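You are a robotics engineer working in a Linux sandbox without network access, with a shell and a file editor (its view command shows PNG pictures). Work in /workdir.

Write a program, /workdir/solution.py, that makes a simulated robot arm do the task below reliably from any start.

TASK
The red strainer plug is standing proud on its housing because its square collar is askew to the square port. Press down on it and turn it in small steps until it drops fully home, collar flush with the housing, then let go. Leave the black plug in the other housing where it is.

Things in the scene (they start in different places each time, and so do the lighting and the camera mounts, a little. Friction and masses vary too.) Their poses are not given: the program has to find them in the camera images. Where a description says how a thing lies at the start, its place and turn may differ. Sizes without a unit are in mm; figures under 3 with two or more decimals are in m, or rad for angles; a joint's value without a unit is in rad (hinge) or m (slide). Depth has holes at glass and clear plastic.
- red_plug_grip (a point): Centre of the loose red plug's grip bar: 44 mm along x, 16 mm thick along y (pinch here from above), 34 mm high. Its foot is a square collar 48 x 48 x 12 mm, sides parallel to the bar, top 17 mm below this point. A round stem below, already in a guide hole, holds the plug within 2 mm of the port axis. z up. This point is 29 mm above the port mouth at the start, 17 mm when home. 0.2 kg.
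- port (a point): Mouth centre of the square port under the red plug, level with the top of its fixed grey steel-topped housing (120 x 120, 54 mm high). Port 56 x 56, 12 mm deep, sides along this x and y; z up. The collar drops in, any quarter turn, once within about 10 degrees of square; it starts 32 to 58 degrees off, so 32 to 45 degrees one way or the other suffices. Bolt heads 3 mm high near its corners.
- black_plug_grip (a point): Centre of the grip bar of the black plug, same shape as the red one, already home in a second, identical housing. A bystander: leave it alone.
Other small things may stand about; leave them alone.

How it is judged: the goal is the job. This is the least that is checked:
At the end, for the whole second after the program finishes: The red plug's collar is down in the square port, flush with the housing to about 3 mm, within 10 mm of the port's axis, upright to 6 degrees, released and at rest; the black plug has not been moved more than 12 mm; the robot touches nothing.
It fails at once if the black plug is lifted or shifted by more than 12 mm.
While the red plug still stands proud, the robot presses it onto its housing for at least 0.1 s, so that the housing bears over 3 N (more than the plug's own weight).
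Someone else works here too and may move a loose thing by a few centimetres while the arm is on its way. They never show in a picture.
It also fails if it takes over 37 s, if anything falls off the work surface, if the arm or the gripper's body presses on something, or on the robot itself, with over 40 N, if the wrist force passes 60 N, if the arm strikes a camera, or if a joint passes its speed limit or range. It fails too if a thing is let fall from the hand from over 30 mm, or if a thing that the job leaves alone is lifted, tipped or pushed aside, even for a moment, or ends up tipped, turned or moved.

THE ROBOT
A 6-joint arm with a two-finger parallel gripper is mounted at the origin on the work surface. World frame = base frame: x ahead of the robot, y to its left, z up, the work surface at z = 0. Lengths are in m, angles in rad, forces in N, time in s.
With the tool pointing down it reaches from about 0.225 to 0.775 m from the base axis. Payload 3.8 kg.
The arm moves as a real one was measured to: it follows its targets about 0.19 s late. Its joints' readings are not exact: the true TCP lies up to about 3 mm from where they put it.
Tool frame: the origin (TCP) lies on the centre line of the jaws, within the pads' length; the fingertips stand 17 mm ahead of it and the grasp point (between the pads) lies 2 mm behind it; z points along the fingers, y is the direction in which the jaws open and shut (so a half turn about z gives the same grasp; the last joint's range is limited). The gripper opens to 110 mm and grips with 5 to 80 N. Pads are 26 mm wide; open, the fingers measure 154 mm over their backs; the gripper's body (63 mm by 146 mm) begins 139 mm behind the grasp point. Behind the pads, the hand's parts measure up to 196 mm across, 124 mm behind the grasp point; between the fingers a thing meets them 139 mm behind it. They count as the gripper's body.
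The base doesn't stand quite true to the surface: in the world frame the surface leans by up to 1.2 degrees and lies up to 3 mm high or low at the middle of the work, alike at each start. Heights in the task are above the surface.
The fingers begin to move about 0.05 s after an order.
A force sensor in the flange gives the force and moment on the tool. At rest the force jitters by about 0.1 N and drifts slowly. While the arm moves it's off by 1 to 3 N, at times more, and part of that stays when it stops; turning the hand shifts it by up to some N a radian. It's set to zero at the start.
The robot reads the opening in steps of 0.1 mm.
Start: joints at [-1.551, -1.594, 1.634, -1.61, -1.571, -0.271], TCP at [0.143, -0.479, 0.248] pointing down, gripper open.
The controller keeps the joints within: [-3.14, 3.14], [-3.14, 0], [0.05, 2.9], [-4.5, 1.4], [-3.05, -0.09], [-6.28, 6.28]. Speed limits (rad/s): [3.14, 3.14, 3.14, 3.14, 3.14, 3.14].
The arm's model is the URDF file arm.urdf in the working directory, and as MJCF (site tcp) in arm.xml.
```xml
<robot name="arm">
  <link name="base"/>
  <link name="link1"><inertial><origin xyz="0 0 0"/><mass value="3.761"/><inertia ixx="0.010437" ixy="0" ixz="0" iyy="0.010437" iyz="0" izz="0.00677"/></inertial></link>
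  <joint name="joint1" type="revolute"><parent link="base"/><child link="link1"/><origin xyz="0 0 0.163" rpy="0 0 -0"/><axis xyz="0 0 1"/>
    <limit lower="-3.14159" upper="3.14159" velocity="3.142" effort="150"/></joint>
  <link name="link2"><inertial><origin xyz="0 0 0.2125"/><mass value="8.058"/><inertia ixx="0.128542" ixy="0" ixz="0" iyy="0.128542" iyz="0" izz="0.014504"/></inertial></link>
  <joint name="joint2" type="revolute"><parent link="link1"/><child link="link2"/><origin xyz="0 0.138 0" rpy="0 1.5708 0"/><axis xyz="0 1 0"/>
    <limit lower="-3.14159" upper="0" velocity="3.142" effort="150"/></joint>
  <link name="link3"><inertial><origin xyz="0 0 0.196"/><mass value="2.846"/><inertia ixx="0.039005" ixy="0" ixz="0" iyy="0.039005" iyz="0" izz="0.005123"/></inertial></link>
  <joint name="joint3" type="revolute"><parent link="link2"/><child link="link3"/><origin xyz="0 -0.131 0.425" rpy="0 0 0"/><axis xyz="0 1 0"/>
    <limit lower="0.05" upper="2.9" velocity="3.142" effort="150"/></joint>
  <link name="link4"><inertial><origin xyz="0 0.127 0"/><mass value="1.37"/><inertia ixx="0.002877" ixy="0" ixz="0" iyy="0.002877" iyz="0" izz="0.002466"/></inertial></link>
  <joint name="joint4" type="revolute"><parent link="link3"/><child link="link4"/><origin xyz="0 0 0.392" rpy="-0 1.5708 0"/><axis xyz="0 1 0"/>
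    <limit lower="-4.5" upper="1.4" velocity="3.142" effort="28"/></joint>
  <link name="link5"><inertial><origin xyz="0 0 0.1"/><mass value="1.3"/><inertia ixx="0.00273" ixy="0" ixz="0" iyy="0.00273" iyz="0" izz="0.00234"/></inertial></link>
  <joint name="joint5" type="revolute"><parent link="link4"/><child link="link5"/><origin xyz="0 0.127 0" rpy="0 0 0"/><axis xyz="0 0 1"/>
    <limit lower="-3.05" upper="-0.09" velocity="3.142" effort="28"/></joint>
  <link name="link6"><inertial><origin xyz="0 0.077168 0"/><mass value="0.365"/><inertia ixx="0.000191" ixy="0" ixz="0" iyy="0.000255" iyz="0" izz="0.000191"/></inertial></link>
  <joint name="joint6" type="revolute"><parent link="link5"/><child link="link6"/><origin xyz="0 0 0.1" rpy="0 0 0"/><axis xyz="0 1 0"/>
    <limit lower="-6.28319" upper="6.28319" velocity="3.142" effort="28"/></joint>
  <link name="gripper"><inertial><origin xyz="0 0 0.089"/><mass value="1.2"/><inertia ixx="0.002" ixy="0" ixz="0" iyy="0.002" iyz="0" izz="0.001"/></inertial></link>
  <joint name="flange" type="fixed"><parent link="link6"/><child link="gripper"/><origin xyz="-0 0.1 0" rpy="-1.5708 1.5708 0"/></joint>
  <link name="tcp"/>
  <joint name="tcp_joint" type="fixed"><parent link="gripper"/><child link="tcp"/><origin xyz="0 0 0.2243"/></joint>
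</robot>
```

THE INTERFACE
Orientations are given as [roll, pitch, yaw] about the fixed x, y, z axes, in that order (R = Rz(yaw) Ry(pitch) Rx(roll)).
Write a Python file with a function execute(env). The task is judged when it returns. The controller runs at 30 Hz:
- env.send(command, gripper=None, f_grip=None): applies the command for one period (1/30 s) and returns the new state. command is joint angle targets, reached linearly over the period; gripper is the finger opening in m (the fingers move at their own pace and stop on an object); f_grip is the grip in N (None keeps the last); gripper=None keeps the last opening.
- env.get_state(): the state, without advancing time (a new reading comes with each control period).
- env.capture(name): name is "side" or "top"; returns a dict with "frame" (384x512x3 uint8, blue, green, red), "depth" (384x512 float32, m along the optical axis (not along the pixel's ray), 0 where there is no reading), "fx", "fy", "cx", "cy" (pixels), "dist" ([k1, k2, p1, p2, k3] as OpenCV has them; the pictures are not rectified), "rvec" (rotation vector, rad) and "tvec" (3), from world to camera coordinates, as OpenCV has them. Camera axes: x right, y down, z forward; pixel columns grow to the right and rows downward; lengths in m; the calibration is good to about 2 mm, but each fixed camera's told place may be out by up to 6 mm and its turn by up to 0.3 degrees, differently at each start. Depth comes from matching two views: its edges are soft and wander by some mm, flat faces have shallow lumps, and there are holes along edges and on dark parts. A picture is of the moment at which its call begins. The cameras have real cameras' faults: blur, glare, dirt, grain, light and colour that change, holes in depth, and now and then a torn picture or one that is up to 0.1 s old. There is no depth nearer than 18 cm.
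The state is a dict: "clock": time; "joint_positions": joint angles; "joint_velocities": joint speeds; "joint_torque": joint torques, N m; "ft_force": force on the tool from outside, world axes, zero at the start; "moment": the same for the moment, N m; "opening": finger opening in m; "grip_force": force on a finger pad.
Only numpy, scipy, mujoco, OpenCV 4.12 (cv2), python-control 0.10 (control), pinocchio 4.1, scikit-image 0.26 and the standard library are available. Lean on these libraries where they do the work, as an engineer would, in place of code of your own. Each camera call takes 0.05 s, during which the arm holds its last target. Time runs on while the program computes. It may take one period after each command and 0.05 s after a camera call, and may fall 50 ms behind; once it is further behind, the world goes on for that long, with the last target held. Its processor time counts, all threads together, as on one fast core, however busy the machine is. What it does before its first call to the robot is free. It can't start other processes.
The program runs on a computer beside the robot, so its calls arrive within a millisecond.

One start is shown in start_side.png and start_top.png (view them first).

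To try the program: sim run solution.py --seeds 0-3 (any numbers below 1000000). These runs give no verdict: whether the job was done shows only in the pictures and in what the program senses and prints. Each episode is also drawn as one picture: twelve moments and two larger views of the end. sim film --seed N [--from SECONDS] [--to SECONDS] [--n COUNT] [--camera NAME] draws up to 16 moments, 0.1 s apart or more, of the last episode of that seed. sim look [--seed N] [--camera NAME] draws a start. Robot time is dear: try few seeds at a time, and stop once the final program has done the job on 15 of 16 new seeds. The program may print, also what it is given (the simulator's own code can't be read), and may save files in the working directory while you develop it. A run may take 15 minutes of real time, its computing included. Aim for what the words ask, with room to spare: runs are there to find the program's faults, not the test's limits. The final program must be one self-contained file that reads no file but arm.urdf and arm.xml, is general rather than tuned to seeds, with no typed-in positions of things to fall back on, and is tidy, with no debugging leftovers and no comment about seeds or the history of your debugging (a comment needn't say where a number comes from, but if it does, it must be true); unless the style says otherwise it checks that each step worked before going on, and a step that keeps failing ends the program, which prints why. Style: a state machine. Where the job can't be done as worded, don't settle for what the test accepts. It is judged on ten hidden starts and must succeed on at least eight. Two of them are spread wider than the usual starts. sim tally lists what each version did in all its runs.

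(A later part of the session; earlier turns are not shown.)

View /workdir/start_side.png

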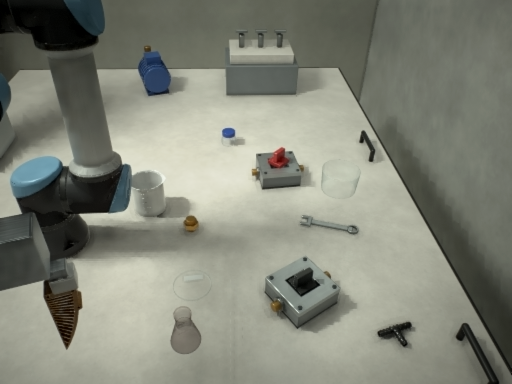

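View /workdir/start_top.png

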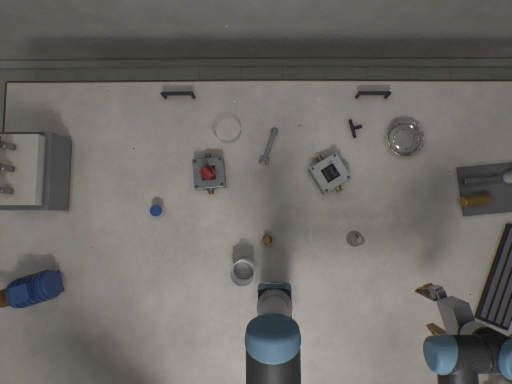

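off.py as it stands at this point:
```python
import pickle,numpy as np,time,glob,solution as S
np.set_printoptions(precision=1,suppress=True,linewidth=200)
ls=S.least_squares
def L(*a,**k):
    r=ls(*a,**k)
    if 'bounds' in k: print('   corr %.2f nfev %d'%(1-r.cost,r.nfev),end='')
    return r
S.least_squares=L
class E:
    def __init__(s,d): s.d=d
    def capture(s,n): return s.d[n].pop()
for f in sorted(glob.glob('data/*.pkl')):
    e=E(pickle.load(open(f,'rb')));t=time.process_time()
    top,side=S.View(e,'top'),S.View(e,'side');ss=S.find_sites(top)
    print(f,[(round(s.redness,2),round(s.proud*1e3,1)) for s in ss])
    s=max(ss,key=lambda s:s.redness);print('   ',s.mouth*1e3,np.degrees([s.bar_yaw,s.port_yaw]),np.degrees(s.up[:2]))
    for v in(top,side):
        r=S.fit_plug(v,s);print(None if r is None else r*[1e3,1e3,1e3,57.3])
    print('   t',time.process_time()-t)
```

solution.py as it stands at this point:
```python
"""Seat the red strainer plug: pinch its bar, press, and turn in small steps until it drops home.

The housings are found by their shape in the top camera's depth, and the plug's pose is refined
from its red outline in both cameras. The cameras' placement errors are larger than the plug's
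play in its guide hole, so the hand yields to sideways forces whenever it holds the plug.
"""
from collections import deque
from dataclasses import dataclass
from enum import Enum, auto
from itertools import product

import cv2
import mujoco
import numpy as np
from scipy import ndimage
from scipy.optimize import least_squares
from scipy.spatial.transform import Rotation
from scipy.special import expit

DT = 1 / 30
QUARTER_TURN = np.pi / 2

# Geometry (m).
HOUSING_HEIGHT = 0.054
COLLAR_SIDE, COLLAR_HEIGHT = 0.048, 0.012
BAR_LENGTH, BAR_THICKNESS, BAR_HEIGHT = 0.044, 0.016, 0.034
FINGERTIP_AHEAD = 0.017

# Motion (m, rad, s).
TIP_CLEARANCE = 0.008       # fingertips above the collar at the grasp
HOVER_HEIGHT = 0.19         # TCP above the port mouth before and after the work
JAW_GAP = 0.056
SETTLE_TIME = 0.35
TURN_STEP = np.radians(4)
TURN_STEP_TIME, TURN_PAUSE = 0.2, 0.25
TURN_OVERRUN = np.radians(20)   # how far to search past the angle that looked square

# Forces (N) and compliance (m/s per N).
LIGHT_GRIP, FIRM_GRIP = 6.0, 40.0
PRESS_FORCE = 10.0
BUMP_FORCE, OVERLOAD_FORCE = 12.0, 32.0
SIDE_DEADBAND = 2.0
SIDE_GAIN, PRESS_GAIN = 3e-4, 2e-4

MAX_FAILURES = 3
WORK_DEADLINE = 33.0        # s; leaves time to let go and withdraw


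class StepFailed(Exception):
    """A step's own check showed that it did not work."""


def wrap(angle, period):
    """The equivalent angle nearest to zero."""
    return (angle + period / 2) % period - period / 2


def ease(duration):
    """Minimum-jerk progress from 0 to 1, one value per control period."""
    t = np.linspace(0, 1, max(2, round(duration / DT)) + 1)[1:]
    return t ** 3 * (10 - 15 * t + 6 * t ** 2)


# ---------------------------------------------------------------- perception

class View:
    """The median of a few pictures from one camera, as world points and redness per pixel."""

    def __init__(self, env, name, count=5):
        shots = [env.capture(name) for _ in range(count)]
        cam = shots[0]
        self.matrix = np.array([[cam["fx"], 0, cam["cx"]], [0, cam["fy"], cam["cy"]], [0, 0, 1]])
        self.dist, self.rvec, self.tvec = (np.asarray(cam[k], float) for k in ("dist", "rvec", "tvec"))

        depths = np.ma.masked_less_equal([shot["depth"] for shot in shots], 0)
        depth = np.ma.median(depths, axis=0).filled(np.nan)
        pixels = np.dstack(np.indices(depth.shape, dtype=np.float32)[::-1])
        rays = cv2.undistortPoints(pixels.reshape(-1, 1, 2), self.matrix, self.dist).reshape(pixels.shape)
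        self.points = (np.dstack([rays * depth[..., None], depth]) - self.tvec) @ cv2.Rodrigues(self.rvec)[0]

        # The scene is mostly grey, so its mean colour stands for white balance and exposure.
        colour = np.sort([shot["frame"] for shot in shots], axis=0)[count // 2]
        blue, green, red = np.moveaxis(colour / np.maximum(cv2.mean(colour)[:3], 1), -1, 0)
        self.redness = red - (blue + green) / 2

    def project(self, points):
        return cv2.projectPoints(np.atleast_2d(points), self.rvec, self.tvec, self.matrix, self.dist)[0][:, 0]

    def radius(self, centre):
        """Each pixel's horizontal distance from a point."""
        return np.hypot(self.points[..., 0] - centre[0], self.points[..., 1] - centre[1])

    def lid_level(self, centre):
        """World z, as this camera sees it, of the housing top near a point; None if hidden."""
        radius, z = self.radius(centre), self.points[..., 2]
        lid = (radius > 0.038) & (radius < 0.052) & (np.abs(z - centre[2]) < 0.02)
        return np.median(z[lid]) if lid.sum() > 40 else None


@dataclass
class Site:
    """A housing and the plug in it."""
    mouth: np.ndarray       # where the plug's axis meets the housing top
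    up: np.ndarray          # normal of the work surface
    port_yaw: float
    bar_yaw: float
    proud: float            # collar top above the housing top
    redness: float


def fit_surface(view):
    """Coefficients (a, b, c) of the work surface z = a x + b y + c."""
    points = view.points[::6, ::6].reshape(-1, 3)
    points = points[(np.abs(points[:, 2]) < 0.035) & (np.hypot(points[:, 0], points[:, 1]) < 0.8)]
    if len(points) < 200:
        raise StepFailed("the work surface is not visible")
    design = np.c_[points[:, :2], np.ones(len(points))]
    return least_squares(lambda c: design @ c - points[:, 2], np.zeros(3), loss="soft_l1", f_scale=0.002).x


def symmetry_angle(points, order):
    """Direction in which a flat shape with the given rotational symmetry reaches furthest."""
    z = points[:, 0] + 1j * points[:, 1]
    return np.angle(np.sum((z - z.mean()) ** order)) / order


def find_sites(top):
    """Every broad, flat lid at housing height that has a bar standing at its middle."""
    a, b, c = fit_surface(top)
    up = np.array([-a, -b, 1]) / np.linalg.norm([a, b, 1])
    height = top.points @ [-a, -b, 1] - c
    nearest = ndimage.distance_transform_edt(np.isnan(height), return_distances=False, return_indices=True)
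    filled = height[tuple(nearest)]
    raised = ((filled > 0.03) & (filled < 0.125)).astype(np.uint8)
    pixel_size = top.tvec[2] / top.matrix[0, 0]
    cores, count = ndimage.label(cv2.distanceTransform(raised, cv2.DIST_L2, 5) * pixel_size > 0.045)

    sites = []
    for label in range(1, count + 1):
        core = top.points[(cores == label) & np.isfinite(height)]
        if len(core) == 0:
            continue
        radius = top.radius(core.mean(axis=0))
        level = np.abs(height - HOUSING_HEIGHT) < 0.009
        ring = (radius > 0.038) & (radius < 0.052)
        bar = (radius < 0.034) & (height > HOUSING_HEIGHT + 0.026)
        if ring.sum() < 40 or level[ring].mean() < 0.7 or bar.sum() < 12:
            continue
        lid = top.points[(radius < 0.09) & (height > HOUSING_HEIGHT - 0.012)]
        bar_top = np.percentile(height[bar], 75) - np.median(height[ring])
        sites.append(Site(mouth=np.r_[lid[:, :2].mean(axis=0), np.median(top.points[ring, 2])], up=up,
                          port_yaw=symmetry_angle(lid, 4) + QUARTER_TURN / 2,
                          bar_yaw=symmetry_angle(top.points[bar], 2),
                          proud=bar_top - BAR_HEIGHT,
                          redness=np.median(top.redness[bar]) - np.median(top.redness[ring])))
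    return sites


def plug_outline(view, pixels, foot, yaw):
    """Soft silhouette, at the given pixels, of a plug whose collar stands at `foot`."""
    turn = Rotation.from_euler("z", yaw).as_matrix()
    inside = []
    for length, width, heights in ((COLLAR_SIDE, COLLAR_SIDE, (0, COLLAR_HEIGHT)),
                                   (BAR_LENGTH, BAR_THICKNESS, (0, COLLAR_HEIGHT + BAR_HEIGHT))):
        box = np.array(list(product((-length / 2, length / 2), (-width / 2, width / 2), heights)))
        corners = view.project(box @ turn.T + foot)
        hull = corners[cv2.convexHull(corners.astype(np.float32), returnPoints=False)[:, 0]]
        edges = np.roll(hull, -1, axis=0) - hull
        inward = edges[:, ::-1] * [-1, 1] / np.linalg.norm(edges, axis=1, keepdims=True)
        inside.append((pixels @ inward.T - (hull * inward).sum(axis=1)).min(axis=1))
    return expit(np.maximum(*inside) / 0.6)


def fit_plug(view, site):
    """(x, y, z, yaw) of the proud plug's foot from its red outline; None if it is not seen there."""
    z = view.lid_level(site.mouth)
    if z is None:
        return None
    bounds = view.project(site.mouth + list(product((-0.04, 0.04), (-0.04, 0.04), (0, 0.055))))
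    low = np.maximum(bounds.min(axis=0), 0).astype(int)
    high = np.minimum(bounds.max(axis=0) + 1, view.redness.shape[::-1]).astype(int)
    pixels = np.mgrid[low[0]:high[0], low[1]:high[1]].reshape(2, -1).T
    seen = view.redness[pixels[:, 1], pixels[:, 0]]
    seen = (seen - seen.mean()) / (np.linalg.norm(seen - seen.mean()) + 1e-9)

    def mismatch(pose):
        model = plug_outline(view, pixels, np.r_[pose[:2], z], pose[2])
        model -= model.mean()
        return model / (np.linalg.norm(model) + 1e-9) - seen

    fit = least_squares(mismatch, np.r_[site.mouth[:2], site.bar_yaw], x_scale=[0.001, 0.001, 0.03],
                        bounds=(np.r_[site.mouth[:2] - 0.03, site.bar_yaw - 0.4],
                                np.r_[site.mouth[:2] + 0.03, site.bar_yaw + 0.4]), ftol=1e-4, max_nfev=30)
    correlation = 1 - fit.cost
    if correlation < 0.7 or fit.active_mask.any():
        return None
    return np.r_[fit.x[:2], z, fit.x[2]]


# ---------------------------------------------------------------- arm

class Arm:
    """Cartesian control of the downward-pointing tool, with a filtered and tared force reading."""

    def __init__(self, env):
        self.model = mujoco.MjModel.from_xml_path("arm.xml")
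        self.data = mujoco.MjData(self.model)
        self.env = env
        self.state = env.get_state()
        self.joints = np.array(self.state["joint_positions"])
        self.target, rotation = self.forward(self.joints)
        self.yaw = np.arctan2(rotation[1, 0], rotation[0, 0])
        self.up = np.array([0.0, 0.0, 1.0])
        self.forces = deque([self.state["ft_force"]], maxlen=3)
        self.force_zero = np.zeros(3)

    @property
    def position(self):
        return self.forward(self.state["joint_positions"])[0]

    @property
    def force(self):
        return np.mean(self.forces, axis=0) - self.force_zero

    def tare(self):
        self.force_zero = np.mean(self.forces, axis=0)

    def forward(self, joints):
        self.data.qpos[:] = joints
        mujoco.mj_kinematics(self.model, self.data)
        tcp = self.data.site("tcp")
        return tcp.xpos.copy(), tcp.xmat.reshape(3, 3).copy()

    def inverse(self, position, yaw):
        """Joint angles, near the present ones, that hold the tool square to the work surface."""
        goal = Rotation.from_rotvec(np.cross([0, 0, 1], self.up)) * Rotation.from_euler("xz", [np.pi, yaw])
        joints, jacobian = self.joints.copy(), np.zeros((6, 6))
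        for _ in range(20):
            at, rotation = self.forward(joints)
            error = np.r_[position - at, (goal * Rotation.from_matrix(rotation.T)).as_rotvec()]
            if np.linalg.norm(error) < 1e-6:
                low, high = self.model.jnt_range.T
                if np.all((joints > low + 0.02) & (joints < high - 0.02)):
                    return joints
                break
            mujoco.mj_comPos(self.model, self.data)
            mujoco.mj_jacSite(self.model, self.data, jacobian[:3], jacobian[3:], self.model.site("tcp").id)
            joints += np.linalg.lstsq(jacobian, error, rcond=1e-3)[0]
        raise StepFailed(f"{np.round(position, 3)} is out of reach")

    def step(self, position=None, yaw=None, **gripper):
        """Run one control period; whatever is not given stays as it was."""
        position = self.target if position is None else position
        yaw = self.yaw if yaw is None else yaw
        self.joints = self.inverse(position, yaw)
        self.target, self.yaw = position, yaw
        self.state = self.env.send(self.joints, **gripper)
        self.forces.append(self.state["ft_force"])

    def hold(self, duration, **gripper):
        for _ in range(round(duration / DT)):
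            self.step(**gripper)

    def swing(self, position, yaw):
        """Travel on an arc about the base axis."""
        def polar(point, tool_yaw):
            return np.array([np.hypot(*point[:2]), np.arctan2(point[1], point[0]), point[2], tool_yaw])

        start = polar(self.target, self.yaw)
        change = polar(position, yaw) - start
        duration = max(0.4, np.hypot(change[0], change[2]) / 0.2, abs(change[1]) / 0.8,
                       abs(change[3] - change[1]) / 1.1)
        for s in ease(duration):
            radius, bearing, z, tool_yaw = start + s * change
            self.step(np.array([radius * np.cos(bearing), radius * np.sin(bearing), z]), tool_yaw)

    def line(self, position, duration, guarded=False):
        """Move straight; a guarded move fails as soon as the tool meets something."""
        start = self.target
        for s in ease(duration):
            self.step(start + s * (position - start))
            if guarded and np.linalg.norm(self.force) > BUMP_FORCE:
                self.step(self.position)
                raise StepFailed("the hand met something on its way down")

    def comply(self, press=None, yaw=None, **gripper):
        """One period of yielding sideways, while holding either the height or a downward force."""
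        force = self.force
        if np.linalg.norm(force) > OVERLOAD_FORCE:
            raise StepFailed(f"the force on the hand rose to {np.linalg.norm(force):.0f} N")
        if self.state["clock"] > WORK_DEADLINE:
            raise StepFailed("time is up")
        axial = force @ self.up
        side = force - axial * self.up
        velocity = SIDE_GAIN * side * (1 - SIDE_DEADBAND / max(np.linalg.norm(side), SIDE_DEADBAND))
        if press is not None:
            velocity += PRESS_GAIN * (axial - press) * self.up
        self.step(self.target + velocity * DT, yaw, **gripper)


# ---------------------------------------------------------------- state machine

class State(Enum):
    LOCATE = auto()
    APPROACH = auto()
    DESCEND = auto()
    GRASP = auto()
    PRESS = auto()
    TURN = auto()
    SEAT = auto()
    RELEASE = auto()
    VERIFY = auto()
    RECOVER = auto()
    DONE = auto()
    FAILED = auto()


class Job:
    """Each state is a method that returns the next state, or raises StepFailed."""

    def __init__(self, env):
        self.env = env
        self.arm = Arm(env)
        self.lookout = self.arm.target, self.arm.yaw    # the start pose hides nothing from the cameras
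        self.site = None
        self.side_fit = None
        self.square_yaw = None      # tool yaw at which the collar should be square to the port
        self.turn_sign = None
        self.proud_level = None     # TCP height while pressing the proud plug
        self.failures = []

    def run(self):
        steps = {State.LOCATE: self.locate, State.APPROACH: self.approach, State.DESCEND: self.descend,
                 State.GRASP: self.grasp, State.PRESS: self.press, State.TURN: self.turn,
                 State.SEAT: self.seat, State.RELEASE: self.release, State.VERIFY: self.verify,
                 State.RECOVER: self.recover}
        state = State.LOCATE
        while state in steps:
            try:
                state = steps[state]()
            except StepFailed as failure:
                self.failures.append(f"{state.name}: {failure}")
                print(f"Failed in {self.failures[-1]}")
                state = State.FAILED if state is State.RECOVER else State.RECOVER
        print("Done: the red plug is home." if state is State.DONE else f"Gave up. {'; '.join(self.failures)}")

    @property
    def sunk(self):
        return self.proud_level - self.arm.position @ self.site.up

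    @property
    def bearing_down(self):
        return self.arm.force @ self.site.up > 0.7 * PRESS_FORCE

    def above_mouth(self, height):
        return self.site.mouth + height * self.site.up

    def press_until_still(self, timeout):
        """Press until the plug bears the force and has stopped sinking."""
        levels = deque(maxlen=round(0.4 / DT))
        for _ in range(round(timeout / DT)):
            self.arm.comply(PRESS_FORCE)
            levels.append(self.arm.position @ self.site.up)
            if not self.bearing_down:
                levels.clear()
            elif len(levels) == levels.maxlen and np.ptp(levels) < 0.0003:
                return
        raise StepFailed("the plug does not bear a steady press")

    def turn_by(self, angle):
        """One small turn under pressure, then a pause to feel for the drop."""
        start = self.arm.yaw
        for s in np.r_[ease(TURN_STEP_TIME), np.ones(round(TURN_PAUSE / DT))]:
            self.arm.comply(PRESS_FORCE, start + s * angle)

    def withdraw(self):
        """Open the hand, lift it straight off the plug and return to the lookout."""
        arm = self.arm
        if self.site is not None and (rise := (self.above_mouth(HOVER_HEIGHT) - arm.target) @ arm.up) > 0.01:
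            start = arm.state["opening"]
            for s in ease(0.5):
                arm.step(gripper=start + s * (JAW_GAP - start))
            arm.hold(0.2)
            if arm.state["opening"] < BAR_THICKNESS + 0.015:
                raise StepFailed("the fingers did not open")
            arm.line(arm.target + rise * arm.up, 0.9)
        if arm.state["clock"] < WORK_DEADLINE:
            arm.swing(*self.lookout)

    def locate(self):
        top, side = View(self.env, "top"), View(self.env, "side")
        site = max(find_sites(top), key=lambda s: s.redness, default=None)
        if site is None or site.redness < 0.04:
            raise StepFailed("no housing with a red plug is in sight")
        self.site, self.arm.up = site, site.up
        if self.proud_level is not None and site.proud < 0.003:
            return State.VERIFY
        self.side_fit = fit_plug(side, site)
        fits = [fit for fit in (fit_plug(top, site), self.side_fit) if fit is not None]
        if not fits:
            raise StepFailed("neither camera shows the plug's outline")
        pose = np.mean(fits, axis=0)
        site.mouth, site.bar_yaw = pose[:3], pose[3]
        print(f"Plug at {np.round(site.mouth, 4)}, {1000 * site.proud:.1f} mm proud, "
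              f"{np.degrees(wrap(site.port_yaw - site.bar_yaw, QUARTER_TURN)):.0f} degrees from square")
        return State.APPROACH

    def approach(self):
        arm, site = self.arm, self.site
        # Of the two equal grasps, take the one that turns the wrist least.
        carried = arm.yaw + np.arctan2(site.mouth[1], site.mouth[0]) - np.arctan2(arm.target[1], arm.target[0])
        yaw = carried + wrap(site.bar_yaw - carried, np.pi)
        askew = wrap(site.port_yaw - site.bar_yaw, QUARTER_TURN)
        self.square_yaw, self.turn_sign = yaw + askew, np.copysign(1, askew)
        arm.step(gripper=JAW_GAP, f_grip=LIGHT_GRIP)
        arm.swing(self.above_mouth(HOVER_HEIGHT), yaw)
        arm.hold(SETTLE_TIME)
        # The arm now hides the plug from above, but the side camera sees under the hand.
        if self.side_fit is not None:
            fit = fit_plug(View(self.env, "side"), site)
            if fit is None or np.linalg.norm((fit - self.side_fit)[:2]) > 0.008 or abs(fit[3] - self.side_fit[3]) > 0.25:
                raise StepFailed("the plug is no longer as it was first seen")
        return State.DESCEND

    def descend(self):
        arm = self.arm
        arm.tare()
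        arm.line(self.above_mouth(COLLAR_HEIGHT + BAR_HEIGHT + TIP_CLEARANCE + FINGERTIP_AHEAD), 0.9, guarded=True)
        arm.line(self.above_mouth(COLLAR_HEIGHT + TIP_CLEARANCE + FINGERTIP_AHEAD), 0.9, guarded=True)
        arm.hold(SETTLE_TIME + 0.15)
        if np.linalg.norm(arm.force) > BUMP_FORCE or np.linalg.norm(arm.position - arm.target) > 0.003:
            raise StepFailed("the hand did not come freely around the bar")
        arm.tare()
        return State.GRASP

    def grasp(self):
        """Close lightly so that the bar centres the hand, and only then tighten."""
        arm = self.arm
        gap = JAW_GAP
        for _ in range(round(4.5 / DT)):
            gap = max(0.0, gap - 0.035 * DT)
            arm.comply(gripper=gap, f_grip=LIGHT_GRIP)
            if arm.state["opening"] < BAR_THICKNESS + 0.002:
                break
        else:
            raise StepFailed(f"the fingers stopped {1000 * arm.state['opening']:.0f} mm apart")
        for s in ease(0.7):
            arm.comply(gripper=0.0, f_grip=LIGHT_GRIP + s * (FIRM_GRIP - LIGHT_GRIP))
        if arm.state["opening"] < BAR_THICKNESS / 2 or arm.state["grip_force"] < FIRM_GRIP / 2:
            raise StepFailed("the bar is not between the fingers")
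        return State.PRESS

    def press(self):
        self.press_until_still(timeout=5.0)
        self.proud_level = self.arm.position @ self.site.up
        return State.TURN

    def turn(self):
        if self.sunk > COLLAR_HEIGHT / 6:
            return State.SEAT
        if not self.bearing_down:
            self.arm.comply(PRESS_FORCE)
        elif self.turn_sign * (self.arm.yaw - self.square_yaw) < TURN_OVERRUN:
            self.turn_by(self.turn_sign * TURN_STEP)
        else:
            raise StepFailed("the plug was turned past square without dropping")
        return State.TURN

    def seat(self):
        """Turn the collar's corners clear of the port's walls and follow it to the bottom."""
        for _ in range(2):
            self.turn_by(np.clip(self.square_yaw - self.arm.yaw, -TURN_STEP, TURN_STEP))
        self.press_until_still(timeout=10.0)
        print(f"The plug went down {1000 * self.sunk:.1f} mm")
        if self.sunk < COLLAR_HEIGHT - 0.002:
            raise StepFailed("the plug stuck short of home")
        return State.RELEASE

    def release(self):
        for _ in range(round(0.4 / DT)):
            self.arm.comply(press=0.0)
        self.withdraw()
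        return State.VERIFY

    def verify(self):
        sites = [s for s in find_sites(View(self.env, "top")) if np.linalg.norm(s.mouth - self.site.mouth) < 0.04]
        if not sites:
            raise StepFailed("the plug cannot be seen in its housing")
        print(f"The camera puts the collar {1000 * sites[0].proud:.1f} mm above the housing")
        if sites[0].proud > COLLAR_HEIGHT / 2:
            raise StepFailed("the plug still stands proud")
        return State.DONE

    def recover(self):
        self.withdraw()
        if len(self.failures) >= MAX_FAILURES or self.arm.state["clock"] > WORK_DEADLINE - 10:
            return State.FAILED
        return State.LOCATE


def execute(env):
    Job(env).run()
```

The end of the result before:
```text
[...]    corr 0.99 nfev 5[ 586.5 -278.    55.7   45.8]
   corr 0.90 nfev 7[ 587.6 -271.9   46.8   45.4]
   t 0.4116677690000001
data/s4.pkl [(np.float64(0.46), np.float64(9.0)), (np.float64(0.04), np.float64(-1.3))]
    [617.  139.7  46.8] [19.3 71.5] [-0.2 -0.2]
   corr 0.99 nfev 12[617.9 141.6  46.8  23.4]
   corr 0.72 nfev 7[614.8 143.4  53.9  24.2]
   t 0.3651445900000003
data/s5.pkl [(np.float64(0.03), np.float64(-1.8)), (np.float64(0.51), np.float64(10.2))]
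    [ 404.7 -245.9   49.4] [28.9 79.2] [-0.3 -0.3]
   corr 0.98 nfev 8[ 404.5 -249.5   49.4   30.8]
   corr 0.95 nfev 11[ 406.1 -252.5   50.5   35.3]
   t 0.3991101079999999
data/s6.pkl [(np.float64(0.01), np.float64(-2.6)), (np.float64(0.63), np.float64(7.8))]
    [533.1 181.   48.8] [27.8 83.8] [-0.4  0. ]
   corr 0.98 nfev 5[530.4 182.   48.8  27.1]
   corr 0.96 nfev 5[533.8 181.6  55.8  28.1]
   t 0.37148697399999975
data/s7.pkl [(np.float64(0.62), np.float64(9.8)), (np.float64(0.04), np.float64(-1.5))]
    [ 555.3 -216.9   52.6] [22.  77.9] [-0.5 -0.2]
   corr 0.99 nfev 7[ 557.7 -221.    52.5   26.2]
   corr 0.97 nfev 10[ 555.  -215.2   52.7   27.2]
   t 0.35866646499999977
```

```bash
cd /workdir; python3 - <<'E'
s=open('solution.py').read()
s=s.replace("self.redness = red - (blue + green) / 2","self.redness = (red - (blue + green) / 2) / ((red + green + blue) / 3 + 0.3)")
s=s.replace("site.proud < 0.003:","site.proud < LOOKS_FLUSH:").replace("sites[0].proud > COLLAR_HEIGHT / 2","sites[0].proud > LOOKS_FLUSH")
s=s.replace("FINGERTIP_AHEAD = 0.017\n","FINGERTIP_AHEAD = 0.017\nLOOKS_FLUSH = 0.003         # soft depth edges make the narrow bar read a few mm low\n")
open('solution.py','w').write(s)
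E
python3 off.py | grep -v ' t '
cat > tail.py <<'E'

import pickle
def execute(env):
    job=Job(env);log=[];cur=['']
    send=job.arm.step
    def step(*a,**k):
        send(*a,**k);A=job.arm;s=A.state
        log.append((cur[0],s['clock'],*(A.target*1e3),*(A.position*1e3),np.degrees(A.yaw),*A.force,*s['moment'],s['opening']*1e3,s['grip_force']))
    job.arm.step=step
    for n in 'locate approach descend grasp press turn seat release verify recover'.split():
        def mk(f,n):
            def g():
                cur[0]=n;return f()
            return g
        setattr(job,n,mk(getattr(job,n),n))
    job.run()
    tag='%d_%d'%tuple(job.site.mouth[:2]*1e3)
    pickle.dump(log,open(f'/workdir/logs/{tag}.pkl','wb'));print(tag)
E
cat > show.py <<'E'
import pickle,sys
L=pickle.load(open(sys.argv[1],'rb'))
for r in L[::int(sys.argv[2])]:
    if r[0]!='approach': print('%-8s%6.2f | %6.1f %6.1f %6.1f | %6.1f %6.1f %6.1f | %6.1f | F %5.1f %5.1f %5.1f | M %5.2f %5.2f %5.2f | %5.1f %4.1f'%r)
E
mkdir -p logs; cat solution.py tail.py > dbg.py; sim run dbg.py --seeds 1; python3 show.py logs/* 5; ls pics
```

```text
data/s0.pkl [(np.float64(0.03), np.float64(-1.6)), (np.float64(0.15), np.float64(7.2))]
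    [568.8 119.4  51.9] [29.3 67.8] [-0.3 -0.3]
   corr 0.95 nfev 9[569.1 121.9  51.9  33. ]
   corr 0.95 nfev 10[563.7 117.5  52.5  39.8]
data/s1.pkl [(np.float64(0.6), np.float64(8.5)), (np.float64(0.09), np.float64(-1.2))]
    [ 576.5 -166.1   43.8] [66.2 20.2] [-0.2 -0.5]
   corr 0.99 nfev 7[ 574.3 -168.7   44.1   60.2]
   corr 0.98 nfev 10[ 579.3 -180.8   50.    63. ]
data/s2.pkl [(np.float64(0.51), np.float64(8.8)), (np.float64(0.03), np.float64(-1.8))]
    [595.9 205.   53.8] [23.3 71.1] [-0.5 -0.2]
   corr 0.98 nfev 5[597.  205.3  53.8  23.7]
   corr 0.92 nfev 15[594.2 205.1  54.   37.5]
data/s3.pkl [(np.float64(0.61), np.float64(8.8)), (np.float64(0.11), np.float64(-0.7))]
    [ 586.  -274.3   55.5] [47.2  5. ] [-0.3 -0. ]
   corr 0.98 nfev 6[ 585.9 -278.1   55.7   44.6]
   corr 0.92 nfev 7[ 587.9 -272.5   46.8   44.6]
data/s4.pkl [(np.float64(0.56), np.float64(9.0)), (np.float64(0.02), np.float64(-1.3))]
    [617.  139.7  46.8] [19.3 71.5] [-0.2 -0.2]
   corr 0.99 nfev 5[617.8 141.2  46.8  20.9]
   corr 0.72 nfev 7[614.3 143.8  53.9  25.2]
data/s5.pkl [(np.float64(0.04), np.float64(-1.8)), (np.float64(0.55), np.float64(10.2))]
    [ 404.7 -245.9   49.4] [28.9 79.2] [-0.3 -0.3]
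   corr 0.99 nfev 8[ 404.8 -249.5   49.4   30.5]
   corr 0.91 nfev 12[ 406.2 -253.5   50.5   33.7]
data/s6.pkl [(np.float64(0.01), np.float64(-2.6)), (np.float64(0.63), np.float64(7.8))]
    [533.1 181.   48.8] [27.8 83.8] [-0.4  0. ]
   corr 0.99 nfev 5[531.  181.9  48.8  27.2]
   corr 0.96 nfev 7[534.6 179.1  55.8  28.4]
data/s7.pkl [(np.float64(0.67), np.float64(9.8)), (np.float64(0.04), np.float64(-1.5))]
    [ 555.3 -216.9   52.6] [22.  77.9] [-0.5 -0.2]
   corr 0.99 nfev 6[ 557.3 -221.    52.5   25.7]
   corr 0.98 nfev 8[ 554.4 -217.1   52.7   26.5]
seed 1: ran (22.19 s, 0.26 s of it while the program computed)
  peaks (forces smoothed over 0.04 s; joint_speed as a share of its limit): {'wrist_N': 10.26, 'joint_speed': 0.6}
  printed:
    Plug at [ 0.5768 -0.1748  0.047 ], 7.4 mm proud, -41 degrees from square
    The plug went down 11.8 mm
    The camera puts the collar -3.6 mm above the housing
    Done: the red plug is home.
    576_-174
seed 1 drawn, picture: /workdir/pics/film_9_1.png
1 run
descend   2.64 |  576.1 -176.5  235.7 |  576.1 -176.5  237.0 |  241.6 | F  -0.5   0.7   0.3 | M  0.04  0.02 -0.15 |  55.9  0.0
descend   2.81 |  576.2 -176.3  218.2 |  576.2 -176.5  234.0 |  241.6 | F  -0.6   0.2   1.3 | M  0.03  0.02 -0.14 |  55.9  0.0
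descend   2.98 |  576.3 -176.0  181.7 |  576.5 -176.5  216.9 |  241.6 | F  -0.8   0.2   1.9 | M  0.04  0.02 -0.13 |  55.9  0.0
descend   3.14 |  576.4 -175.7  143.0 |  576.9 -176.3  183.7 |  241.6 | F  -0.1  -0.0   1.0 | M  0.03  0.02 -0.15 |  55.9  0.0
descend   3.31 |  576.5 -175.5  121.1 |  576.8 -175.9  148.1 |  241.6 | F  -0.1   0.7  -0.4 | M  0.03  0.01 -0.15 |  55.9  0.0
descend   3.48 |  576.5 -175.4  118.0 |  576.5 -175.5  126.2 |  241.6 | F   0.3   0.1   0.4 | M  0.03  0.02 -0.13 |  55.9  0.0
descend   3.64 |  576.5 -175.4  115.4 |  576.5 -175.4  119.4 |  241.6 | F   0.4   0.3   0.3 | M  0.03  0.02 -0.13 |  55.9  0.0
descend   3.81 |  576.5 -175.3  106.8 |  576.6 -175.5  115.1 |  241.6 | F  -0.3   0.8   0.5 | M  0.04  0.02 -0.16 |  55.9  0.0
descend   3.98 |  576.6 -175.2   95.3 |  576.6 -175.4  107.0 |  241.6 | F  -0.5   0.1   1.1 | M  0.02  0.02 -0.14 |  55.9  0.0
descend   4.14 |  576.6 -175.2   86.6 |  576.6 -175.3   96.5 |  241.6 | F   0.3   0.8   0.4 | M  0.03  0.02 -0.14 |  55.9  0.0
descend   4.31 |  576.6 -175.1   84.1 |  576.6 -175.2   88.3 |  241.6 | F   0.1   0.3   0.5 | M  0.04  0.01 -0.14 |  55.9  0.0
descend   4.47 |  576.6 -175.1   84.0 |  576.6 -175.1   84.9 |  241.6 | F  -0.5  -0.3   0.5 | M  0.03  0.02 -0.13 |  55.9  0.0
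descend   4.64 |  576.6 -175.1   84.0 |  576.6 -175.1   84.2 |  241.6 | F  -0.2  -0.2   0.6 | M  0.03  0.02 -0.14 |  55.9  0.0
descend   4.81 |  576.6 -175.1   84.0 |  576.6 -175.1   84.0 |  241.6 | F  -0.3  -0.1   0.7 | M  0.03  0.01 -0.15 |  55.9  0.0
grasp     4.97 |  576.6 -175.1   84.0 |  576.6 -175.1   84.1 |  241.6 | F   0.2  -0.0   0.0 | M  0.03  0.01 -0.15 |  54.0  0.0
grasp     5.14 |  576.6 -175.1   84.0 |  576.6 -175.1   84.0 |  241.6 | F   0.1  -0.2   0.2 | M  0.03  0.02 -0.14 |  48.3  0.0
grasp     5.31 |  576.6 -175.1   84.0 |  576.6 -175.2   84.1 |  241.6 | F  -0.0  -0.0   0.3 | M  0.03  0.03 -0.13 |  42.4  0.0
grasp     5.47 |  576.6 -175.1   84.0 |  576.6 -175.1   84.1 |  241.6 | F   0.0  -0.1   0.2 | M  0.03  0.03 -0.15 |  36.7  0.0
grasp     5.64 |  576.6 -175.1   84.0 |  576.7 -175.1   84.1 |  241.6 | F  -0.0  -0.1   0.1 | M  0.03  0.01 -0.13 |  30.8  0.0
grasp     5.81 |  576.6 -175.1   84.0 |  576.6 -175.1   84.0 |  241.6 | F  -0.0  -0.1   0.0 | M -0.11 -0.27 -0.14 |  25.0  0.6
grasp     5.97 |  576.6 -175.1   84.0 |  577.2 -175.4   84.4 |  241.6 | F   2.9  -0.7   2.0 | M -0.46 -1.45 -0.16 |  19.1  2.3
grasp     6.14 |  576.8 -175.2   84.0 |  577.7 -175.6   84.9 |  241.6 | F   6.3  -2.0   3.4 | M -0.78 -2.15 -0.15 |  15.9  6.9
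grasp     6.31 |  577.0 -175.2   84.0 |  577.8 -175.7   84.9 |  241.6 | F   6.5  -2.3   2.4 | M -0.93 -2.41 -0.16 |  15.2 15.8
grasp     6.47 |  577.2 -175.3   84.0 |  578.0 -175.8   84.8 |  241.6 | F   7.1  -2.6   0.7 | M -1.14 -2.72 -0.16 |  14.5 30.3
grasp     6.64 |  577.5 -175.4   84.0 |  578.3 -175.9   84.7 |  241.6 | F   7.4  -2.7  -0.2 | M -1.18 -2.70 -0.16 |  14.4 39.1
press     6.81 |  577.8 -175.5   83.9 |  578.4 -175.9   84.6 |  241.6 | F   7.1  -2.4  -0.1 | M -1.10 -2.48 -0.16 |  14.3 39.9
press     6.97 |  578.0 -175.6   83.6 |  578.6 -176.0   84.5 |  241.6 | F   6.5  -2.0   0.7 | M -0.96 -2.16 -0.15 |  14.3 39.9
press     7.14 |  578.2 -175.7   83.3 |  578.9 -176.1   84.3 |  241.6 | F   5.9  -1.9   2.9 | M -0.82 -1.85 -0.16 |  14.1 39.9
press     7.31 |  578.4 -175.7   83.1 |  579.1 -176.2   84.2 |  241.6 | F   4.9  -1.9   4.6 | M -0.72 -1.56 -0.15 |  14.0 40.0
press     7.47 |  578.5 -175.8   82.9 |  579.3 -176.3   84.0 |  241.6 | F   3.7  -1.9   6.5 | M -0.59 -1.25 -0.15 |  14.0 40.0
press     7.64 |  578.6 -175.8   82.8 |  579.4 -176.3   84.0 |  241.6 | F   3.1  -1.5   7.7 | M -0.48 -1.02 -0.14 |  14.0 40.0
press     7.81 |  578.7 -175.8   82.8 |  579.5 -176.3   83.9 |  241.6 | F   3.1  -1.2   8.6 | M -0.43 -0.86 -0.14 |  14.0 40.0
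turn      7.97 |  578.7 -175.9   82.7 |  579.5 -176.3   83.9 |  241.5 | F   2.9  -1.4   9.2 | M -0.37 -0.76 -0.13 |  13.9 40.0
turn      8.14 |  578.8 -175.9   82.7 |  579.6 -176.4   83.8 |  237.6 | F   2.8  -1.1   9.5 | M -0.43 -0.71 -0.06 |  13.9 40.0
turn      8.31 |  578.8 -175.9   82.7 |  579.6 -176.4   83.8 |  237.6 | F   1.7  -1.3   9.4 | M -0.40 -0.58 -0.06 |  13.9 40.0
turn      8.47 |  578.8 -175.9   82.7 |  579.6 -176.4   83.8 |  236.8 | F   1.7  -1.2   9.7 | M -0.35 -0.47 -0.06 |  13.9 40.0
turn      8.64 |  578.8 -175.9   82.7 |  579.6 -176.5   83.8 |  233.6 | F   1.6  -1.2   9.9 | M -0.35 -0.44 -0.06 |  13.9 40.0
turn      8.81 |  578.9 -175.9   82.7 |  579.6 -176.5   83.8 |  233.6 | F   2.3  -0.9   9.8 | M -0.35 -0.43 -0.06 |  13.9 40.0
turn      8.97 |  578.9 -175.9   82.7 |  579.7 -176.4   83.8 |  231.6 | F   1.5  -1.2  10.2 | M -0.34 -0.39 -0.06 |  13.9 40.0
turn      9.14 |  578.9 -175.9   82.7 |  579.6 -176.5   83.8 |  229.6 | F   2.2  -2.0  10.2 | M -0.37 -0.41 -0.05 |  13.9 40.0
turn      9.31 |  578.9 -176.0   82.7 |  579.7 -176.5   83.8 |  229.6 | F   2.2  -0.7   9.7 | M -0.34 -0.37 -0.06 |  13.9 40.0
turn      9.47 |  578.9 -176.0   82.7 |  579.7 -176.5   83.8 |  226.4 | F   2.1  -1.1  10.2 | M -0.33 -0.32 -0.04 |  13.9 40.0
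turn      9.64 |  578.9 -176.0   82.7 |  579.7 -176.5   83.8 |  225.6 | F   2.4  -1.2  10.5 | M -0.35 -0.33 -0.05 |  13.9 40.0
turn      9.81 |  579.0 -176.0   82.7 |  579.7 -176.5   83.8 |  225.6 | F   2.0  -1.4  10.7 | M -0.34 -0.28 -0.06 |  13.9 40.0
turn      9.97 |  579.0 -176.0   82.7 |  579.7 -176.5   83.8 |  221.7 | F   1.5  -1.7   9.6 | M -0.33 -0.27 -0.04 |  13.9 40.0
turn     10.14 |  579.0 -176.0   82.7 |  579.7 -176.5   83.8 |  221.6 | F   3.0  -2.1  10.2 | M -0.38 -0.30 -0.04 |  13.9 40.0
turn     10.31 |  579.1 -176.1   82.7 |  579.7 -176.6   83.8 |  221.5 | F   3.0  -2.0   9.4 | M -0.34 -0.21 -0.04 |  13.9 40.0
turn     10.47 |  579.2 -176.1   82.7 |  579.8 -176.6   83.8 |  217.6 | F   2.9  -1.7  10.2 | M -0.33 -0.12 -0.05 |  13.9 40.0
turn     10.64 |  579.2 -176.1   82.7 |  579.8 -176.6   83.7 |  217.6 | F   2.9  -2.1   9.0 | M -0.37 -0.11 -0.05 |  13.9 40.0
turn     10.81 |  579.3 -176.2   82.6 |  579.8 -176.7   83.7 |  216.8 | F   2.8  -2.4   9.6 | M -0.31 -0.00 -0.04 |  13.9 40.0
turn     10.97 |  579.4 -176.2   82.6 |  579.9 -176.7   83.7 |  213.6 | F   2.8  -2.0   9.6 | M -0.35 -0.00 -0.06 |  13.9 40.0
turn     11.14 |  579.4 -176.3   82.6 |  579.9 -176.7   83.6 |  213.6 | F   2.8  -2.1   8.9 | M -0.31  0.03 -0.06 |  13.9 40.0
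turn     11.31 |  579.5 -176.3   82.6 |  579.9 -176.8   83.6 |  211.6 | F   2.2  -2.6   9.0 | M -0.28  0.15 -0.03 |  13.9 40.0
turn     11.47 |  579.5 -176.4   82.5 |  580.0 -176.8   83.5 |  209.6 | F   2.9  -3.1   8.5 | M -0.36  0.07 -0.04 |  13.9 40.0
turn     11.64 |  579.6 -176.4   82.5 |  580.0 -176.9   83.3 |  209.6 | F   3.3  -2.7   6.8 | M -0.42 -0.06 -0.05 |  13.9 40.0
turn     11.81 |  579.7 -176.5   82.4 |  580.0 -176.9   83.2 |  209.6 | F   3.0  -2.6   6.3 | M -0.31  0.06 -0.06 |  13.9 40.0
turn     11.97 |  579.8 -176.6   82.2 |  580.2 -176.9   83.1 |  209.6 | F   3.3  -2.8   5.9 | M -0.46 -0.60 -0.19 |  13.9 40.0
turn     12.14 |  579.9 -176.7   82.1 |  580.3 -177.0   82.9 |  209.6 | F   4.4  -3.1   4.7 | M -0.37 -0.37 -0.20 |  13.9 40.0
turn     12.31 |  580.0 -176.8   81.9 |  580.3 -177.0   82.7 |  209.6 | F   4.0  -2.4   5.9 | M -0.21 -0.19 -0.19 |  13.9 40.0
turn     12.47 |  580.1 -176.8   81.8 |  580.4 -177.1   82.6 |  209.6 | F   3.5  -2.2   6.7 | M -0.08 -0.05 -0.19 |  13.9 40.0
turn     12.64 |  580.2 -176.9   81.7 |  580.5 -177.1   82.4 |  208.8 | F   3.3  -1.7   4.4 | M -0.43 -0.40 -0.19 |  13.9 40.0
turn     12.81 |  580.4 -176.9   81.3 |  580.3 -176.9   81.6 |  205.6 | F   4.2  -1.4  -2.2 | M -0.00 -0.34 -0.15 |  13.9 40.0
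turn     12.97 |  580.5 -176.9   80.9 |  580.2 -176.8   81.1 |  205.6 | F   3.6  -1.2  -2.8 | M  0.03 -0.01 -0.13 |  13.9 40.0
seat     13.14 |  580.5 -177.0   80.5 |  580.3 -176.8   80.7 |  203.6 | F   3.1  -1.2  -2.3 | M  0.01 -0.00 -0.13 |  13.9 40.0
seat     13.31 |  580.6 -177.0   80.1 |  580.4 -176.9   80.3 |  201.6 | F   3.7  -1.0  -2.5 | M  0.02  0.00 -0.14 |  13.9 40.0
seat     13.47 |  580.7 -177.0   79.7 |  580.4 -176.9   79.9 |  201.6 | F   3.3  -1.5  -2.4 | M  0.01  0.01 -0.15 |  13.9 40.0
seat     13.64 |  580.8 -177.0   79.3 |  580.5 -176.9   79.5 |  200.6 | F   3.6  -1.4  -2.7 | M  0.02  0.00 -0.13 |  13.9 40.0
seat     13.81 |  580.9 -177.1   78.9 |  580.6 -177.0   79.0 |  200.3 | F   4.0  -1.2  -3.1 | M  0.02 -0.01 -0.14 |  13.9 40.0
seat     13.97 |  581.0 -177.1   78.4 |  580.7 -177.0   78.6 |  200.3 | F   3.6  -1.2  -3.3 | M  0.02 -0.00 -0.14 |  13.9 40.0
seat     14.14 |  581.0 -177.1   78.0 |  580.8 -177.0   78.2 |  200.3 | F   3.3  -1.1  -2.7 | M  0.01 -0.01 -0.13 |  13.9 40.0
seat     14.31 |  581.1 -177.1   77.6 |  580.9 -177.0   77.8 |  200.3 | F   3.6  -0.9  -2.6 | M  0.02 -0.01 -0.13 |  13.9 40.0
seat     14.47 |  581.2 -177.2   77.1 |  580.9 -177.0   77.3 |  200.3 | F   2.9  -1.2  -3.2 | M  0.01 -0.01 -0.14 |  13.9 40.0
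seat     14.64 |  581.2 -177.2   76.7 |  581.0 -177.1   76.9 |  200.3 | F   3.1  -0.9  -2.8 | M  0.02 -0.01 -0.13 |  13.9 40.0
seat     14.81 |  581.3 -177.2   76.3 |  581.1 -177.1   76.5 |  200.3 | F   3.4  -1.3  -2.8 | M  0.02  0.00 -0.13 |  13.9 40.0
seat     14.97 |  581.4 -177.2   75.8 |  581.1 -177.1   76.0 |  200.3 | F   3.0  -1.0  -2.6 | M  0.02  0.00 -0.14 |  13.9 40.0
seat     15.14 |  581.5 -177.2   75.4 |  581.2 -177.1   75.6 |  200.3 | F   3.3  -1.7  -2.6 | M  0.01  0.00 -0.13 |  13.9 40.0
seat     15.31 |  581.5 -177.3   75.0 |  581.3 -177.2   75.2 |  200.3 | F   3.2  -1.4  -3.0 | M  0.01 -0.01 -0.13 |  13.9 40.0
seat     15.47 |  581.6 -177.3   74.6 |  581.4 -177.2   74.8 |  200.3 | F   3.5  -1.8  -2.6 | M  0.01 -0.01 -0.12 |  13.9 40.0
seat     15.64 |  581.7 -177.4   74.2 |  581.4 -177.2   74.3 |  200.3 | F   3.2  -1.9  -3.0 | M  0.01 -0.01 -0.12 |  13.9 40.0
seat     15.81 |  581.8 -177.4   73.7 |  581.5 -177.3   74.0 |  200.3 | F   3.1  -1.4  -3.1 | M  0.02 -0.01 -0.13 |  13.9 40.0
seat     15.97 |  581.8 -177.4   73.3 |  581.6 -177.3   73.5 |  200.3 | F   2.7  -1.4  -3.0 | M  0.02  0.00 -0.12 |  13.9 40.0
seat     16.14 |  581.9 -177.4   72.9 |  581.7 -177.3   73.1 |  200.3 | F   2.5  -2.1  -2.7 | M  0.01 -0.00 -0.12 |  13.9 40.0
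seat     16.31 |  581.9 -177.5   72.4 |  581.7 -177.3   72.6 |  200.3 | F   2.6  -1.7  -2.4 | M  0.02  0.01 -0.13 |  13.9 40.0
seat     16.48 |  582.0 -177.5   72.0 |  581.8 -177.4   72.3 |  200.3 | F   2.2  -1.8  -0.4 | M  0.08  0.14 -0.12 |  13.9 40.0
seat     16.64 |  582.0 -177.5   71.7 |  582.0 -177.5   72.2 |  200.3 | F   1.9  -1.1   2.7 | M  0.17  0.30 -0.14 |  13.9 40.0
seat     16.81 |  582.0 -177.5   71.5 |  582.1 -177.6   72.1 |  200.3 | F   1.1  -0.8   5.4 | M  0.25  0.45 -0.13 |  14.0 40.0
seat     16.98 |  582.0 -177.5   71.4 |  582.2 -177.6   72.1 |  200.3 | F   0.6  -0.7   7.1 | M  0.33  0.60 -0.12 |  14.0 40.0
seat     17.14 |  582.0 -177.5   71.3 |  582.3 -177.7   72.0 |  200.3 | F   0.3  -0.7   8.5 | M  0.43  0.74 -0.12 |  14.0 40.0
seat     17.31 |  582.0 -177.5   71.3 |  582.3 -177.6   72.0 |  200.3 | F   0.0  -0.2   9.6 | M  0.44  0.77 -0.12 |  14.0 40.0
release  17.48 |  582.0 -177.5   71.5 |  582.3 -177.7   72.1 |  200.3 | F   0.1  -0.3   9.3 | M  0.40  0.68 -0.13 |  14.0 40.0
release  17.64 |  582.0 -177.5   71.8 |  582.3 -177.6   72.1 |  200.3 | F   1.5  -0.9   6.2 | M  0.13  0.18 -0.14 |  14.0 40.0
release  17.81 |  582.0 -177.5   71.9 |  582.3 -177.7   72.1 |  200.3 | F   3.2  -1.4   3.1 | M -0.09 -0.31 -0.14 |  14.0 40.0
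release  17.98 |  582.0 -177.5   71.9 |  582.0 -177.5   71.9 |  200.3 | F   2.5  -1.5   0.5 | M  0.02  0.02 -0.13 |  22.1  0.0
release  18.14 |  582.0 -177.5   71.9 |  582.0 -177.5   71.9 |  200.3 | F   2.5  -1.5   0.3 | M  0.02  0.01 -0.13 |  44.8  0.0
release  18.31 |  582.0 -177.5   71.9 |  582.0 -177.5   71.9 |  200.3 | F   2.5  -1.6   0.3 | M  0.02  0.01 -0.13 |  55.4  0.0
release  18.48 |  582.0 -177.5   72.0 |  582.0 -177.6   71.9 |  200.3 | F   2.4  -1.6   0.5 | M  0.03  0.01 -0.13 |  55.9  0.0
release  18.64 |  582.0 -177.6   84.5 |  581.9 -177.5   72.9 |  200.3 | F   3.1  -1.5  -0.3 | M  0.01  0.00 -0.13 |  55.9  0.0
release  18.81 |  581.8 -178.0  126.5 |  581.7 -177.6   87.1 |  200.3 | F   3.3  -1.4  -2.0 | M  0.03 -0.00 -0.13 |  55.9  0.0
release  18.98 |  581.6 -178.5  182.5 |  582.3 -178.3  125.5 |  200.3 | F   3.8  -1.8  -1.6 | M  0.02 -0.01 -0.13 |  55.9  0.0
release  19.14 |  581.5 -178.9  224.4 |  582.8 -179.1  176.5 |  200.3 | F   3.4  -2.2  -0.5 | M  0.01 -0.01 -0.13 |  55.9  0.0
release  19.31 |  581.4 -179.0  237.0 |  582.4 -179.3  216.6 |  200.3 | F   4.3  -1.8   1.0 | M  0.02 -0.01 -0.14 |  55.9  0.0
release  19.48 |  578.4 -184.7  237.2 |  581.7 -179.3  232.8 |  199.3 | F   3.5  -1.9   0.3 | M  0.08 -0.03 -0.12 |  55.9  0.0
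release  19.64 |  552.2 -229.2  238.1 |  576.3 -188.7  236.5 |  191.3 | F   4.2   0.2   0.0 | M  0.38 -0.20 -0.13 |  55.9  0.0
release  19.81 |  485.2 -313.9  240.1 |  550.0 -232.5  238.1 |  174.0 | F   6.6  -1.0  -0.1 | M  0.39 -0.37 -0.12 |  55.9  0.0
release  19.98 |  378.5 -401.0  242.8 |  487.2 -311.9  240.1 |  151.1 | F   6.7  -2.3   0.0 | M  0.04 -0.37 -0.10 |  55.9  0.0
release  20.14 |  262.9 -455.3  245.5 |  387.7 -395.3  242.8 |  128.9 | F   5.2  -6.2   0.2 | M -0.30 -0.12 -0.08 |  55.9  0.0
release  20.31 |  179.1 -475.1  247.3 |  277.8 -450.3  245.3 |  113.3 | F   3.6  -8.1  -0.3 | M -0.36  0.27 -0.07 |  55.9  0.0
release  20.48 |  145.7 -478.8  248.0 |  194.6 -472.7  247.1 |  107.1 | F   1.6  -9.2  -0.6 | M -0.17  0.46 -0.03 |  55.9  0.0
film_9_1.png
```

View /workdir/pics/film_9_1.png

```bash
cd /workdir; cat > v2.py <<'E'
import pickle,numpy as np,glob,cv2,solution as S
class E:
    def __init__(s,d): s.d=d
    def capture(s,n): return s.d[n].pop()
o=[]
for f in sorted(glob.glob('data/*.pkl')):
    d=pickle.load(open(f,'rb'));fr=[x['frame'] for x in d['side']];e=E(d)
    top,side=S.View(e,'top'),S.View(e,'side');s=max(S.find_sites(top),key=lambda s:s.redness)
    r=S.fit_plug(side,s);u,v=side.project(s.mouth+[0,0,.02])[0].astype(int);h=24
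    px=np.dstack(np.meshgrid(np.arange(u-h,u+h),np.arange(v-h,v+h))).reshape(-1,2)
    m=S.plug_outline(side,px,r[:3],r[3]).reshape(2*h,2*h);R=side.redness[v-h:v+h,u-h:u+h]
    g=lambda x:cv2.cvtColor(np.clip(x*200+40,0,255).astype('u1'),8)
    o.append(cv2.resize(np.vstack([fr[0][v-h:v+h,u-h:u+h],g(R/R.max()),g(m)]),None,fx=5,fy=5,interpolation=0))
cv2.imwrite('a.png',np.hstack(o))
E
python3 v2.py
```

View /workdir/a.png

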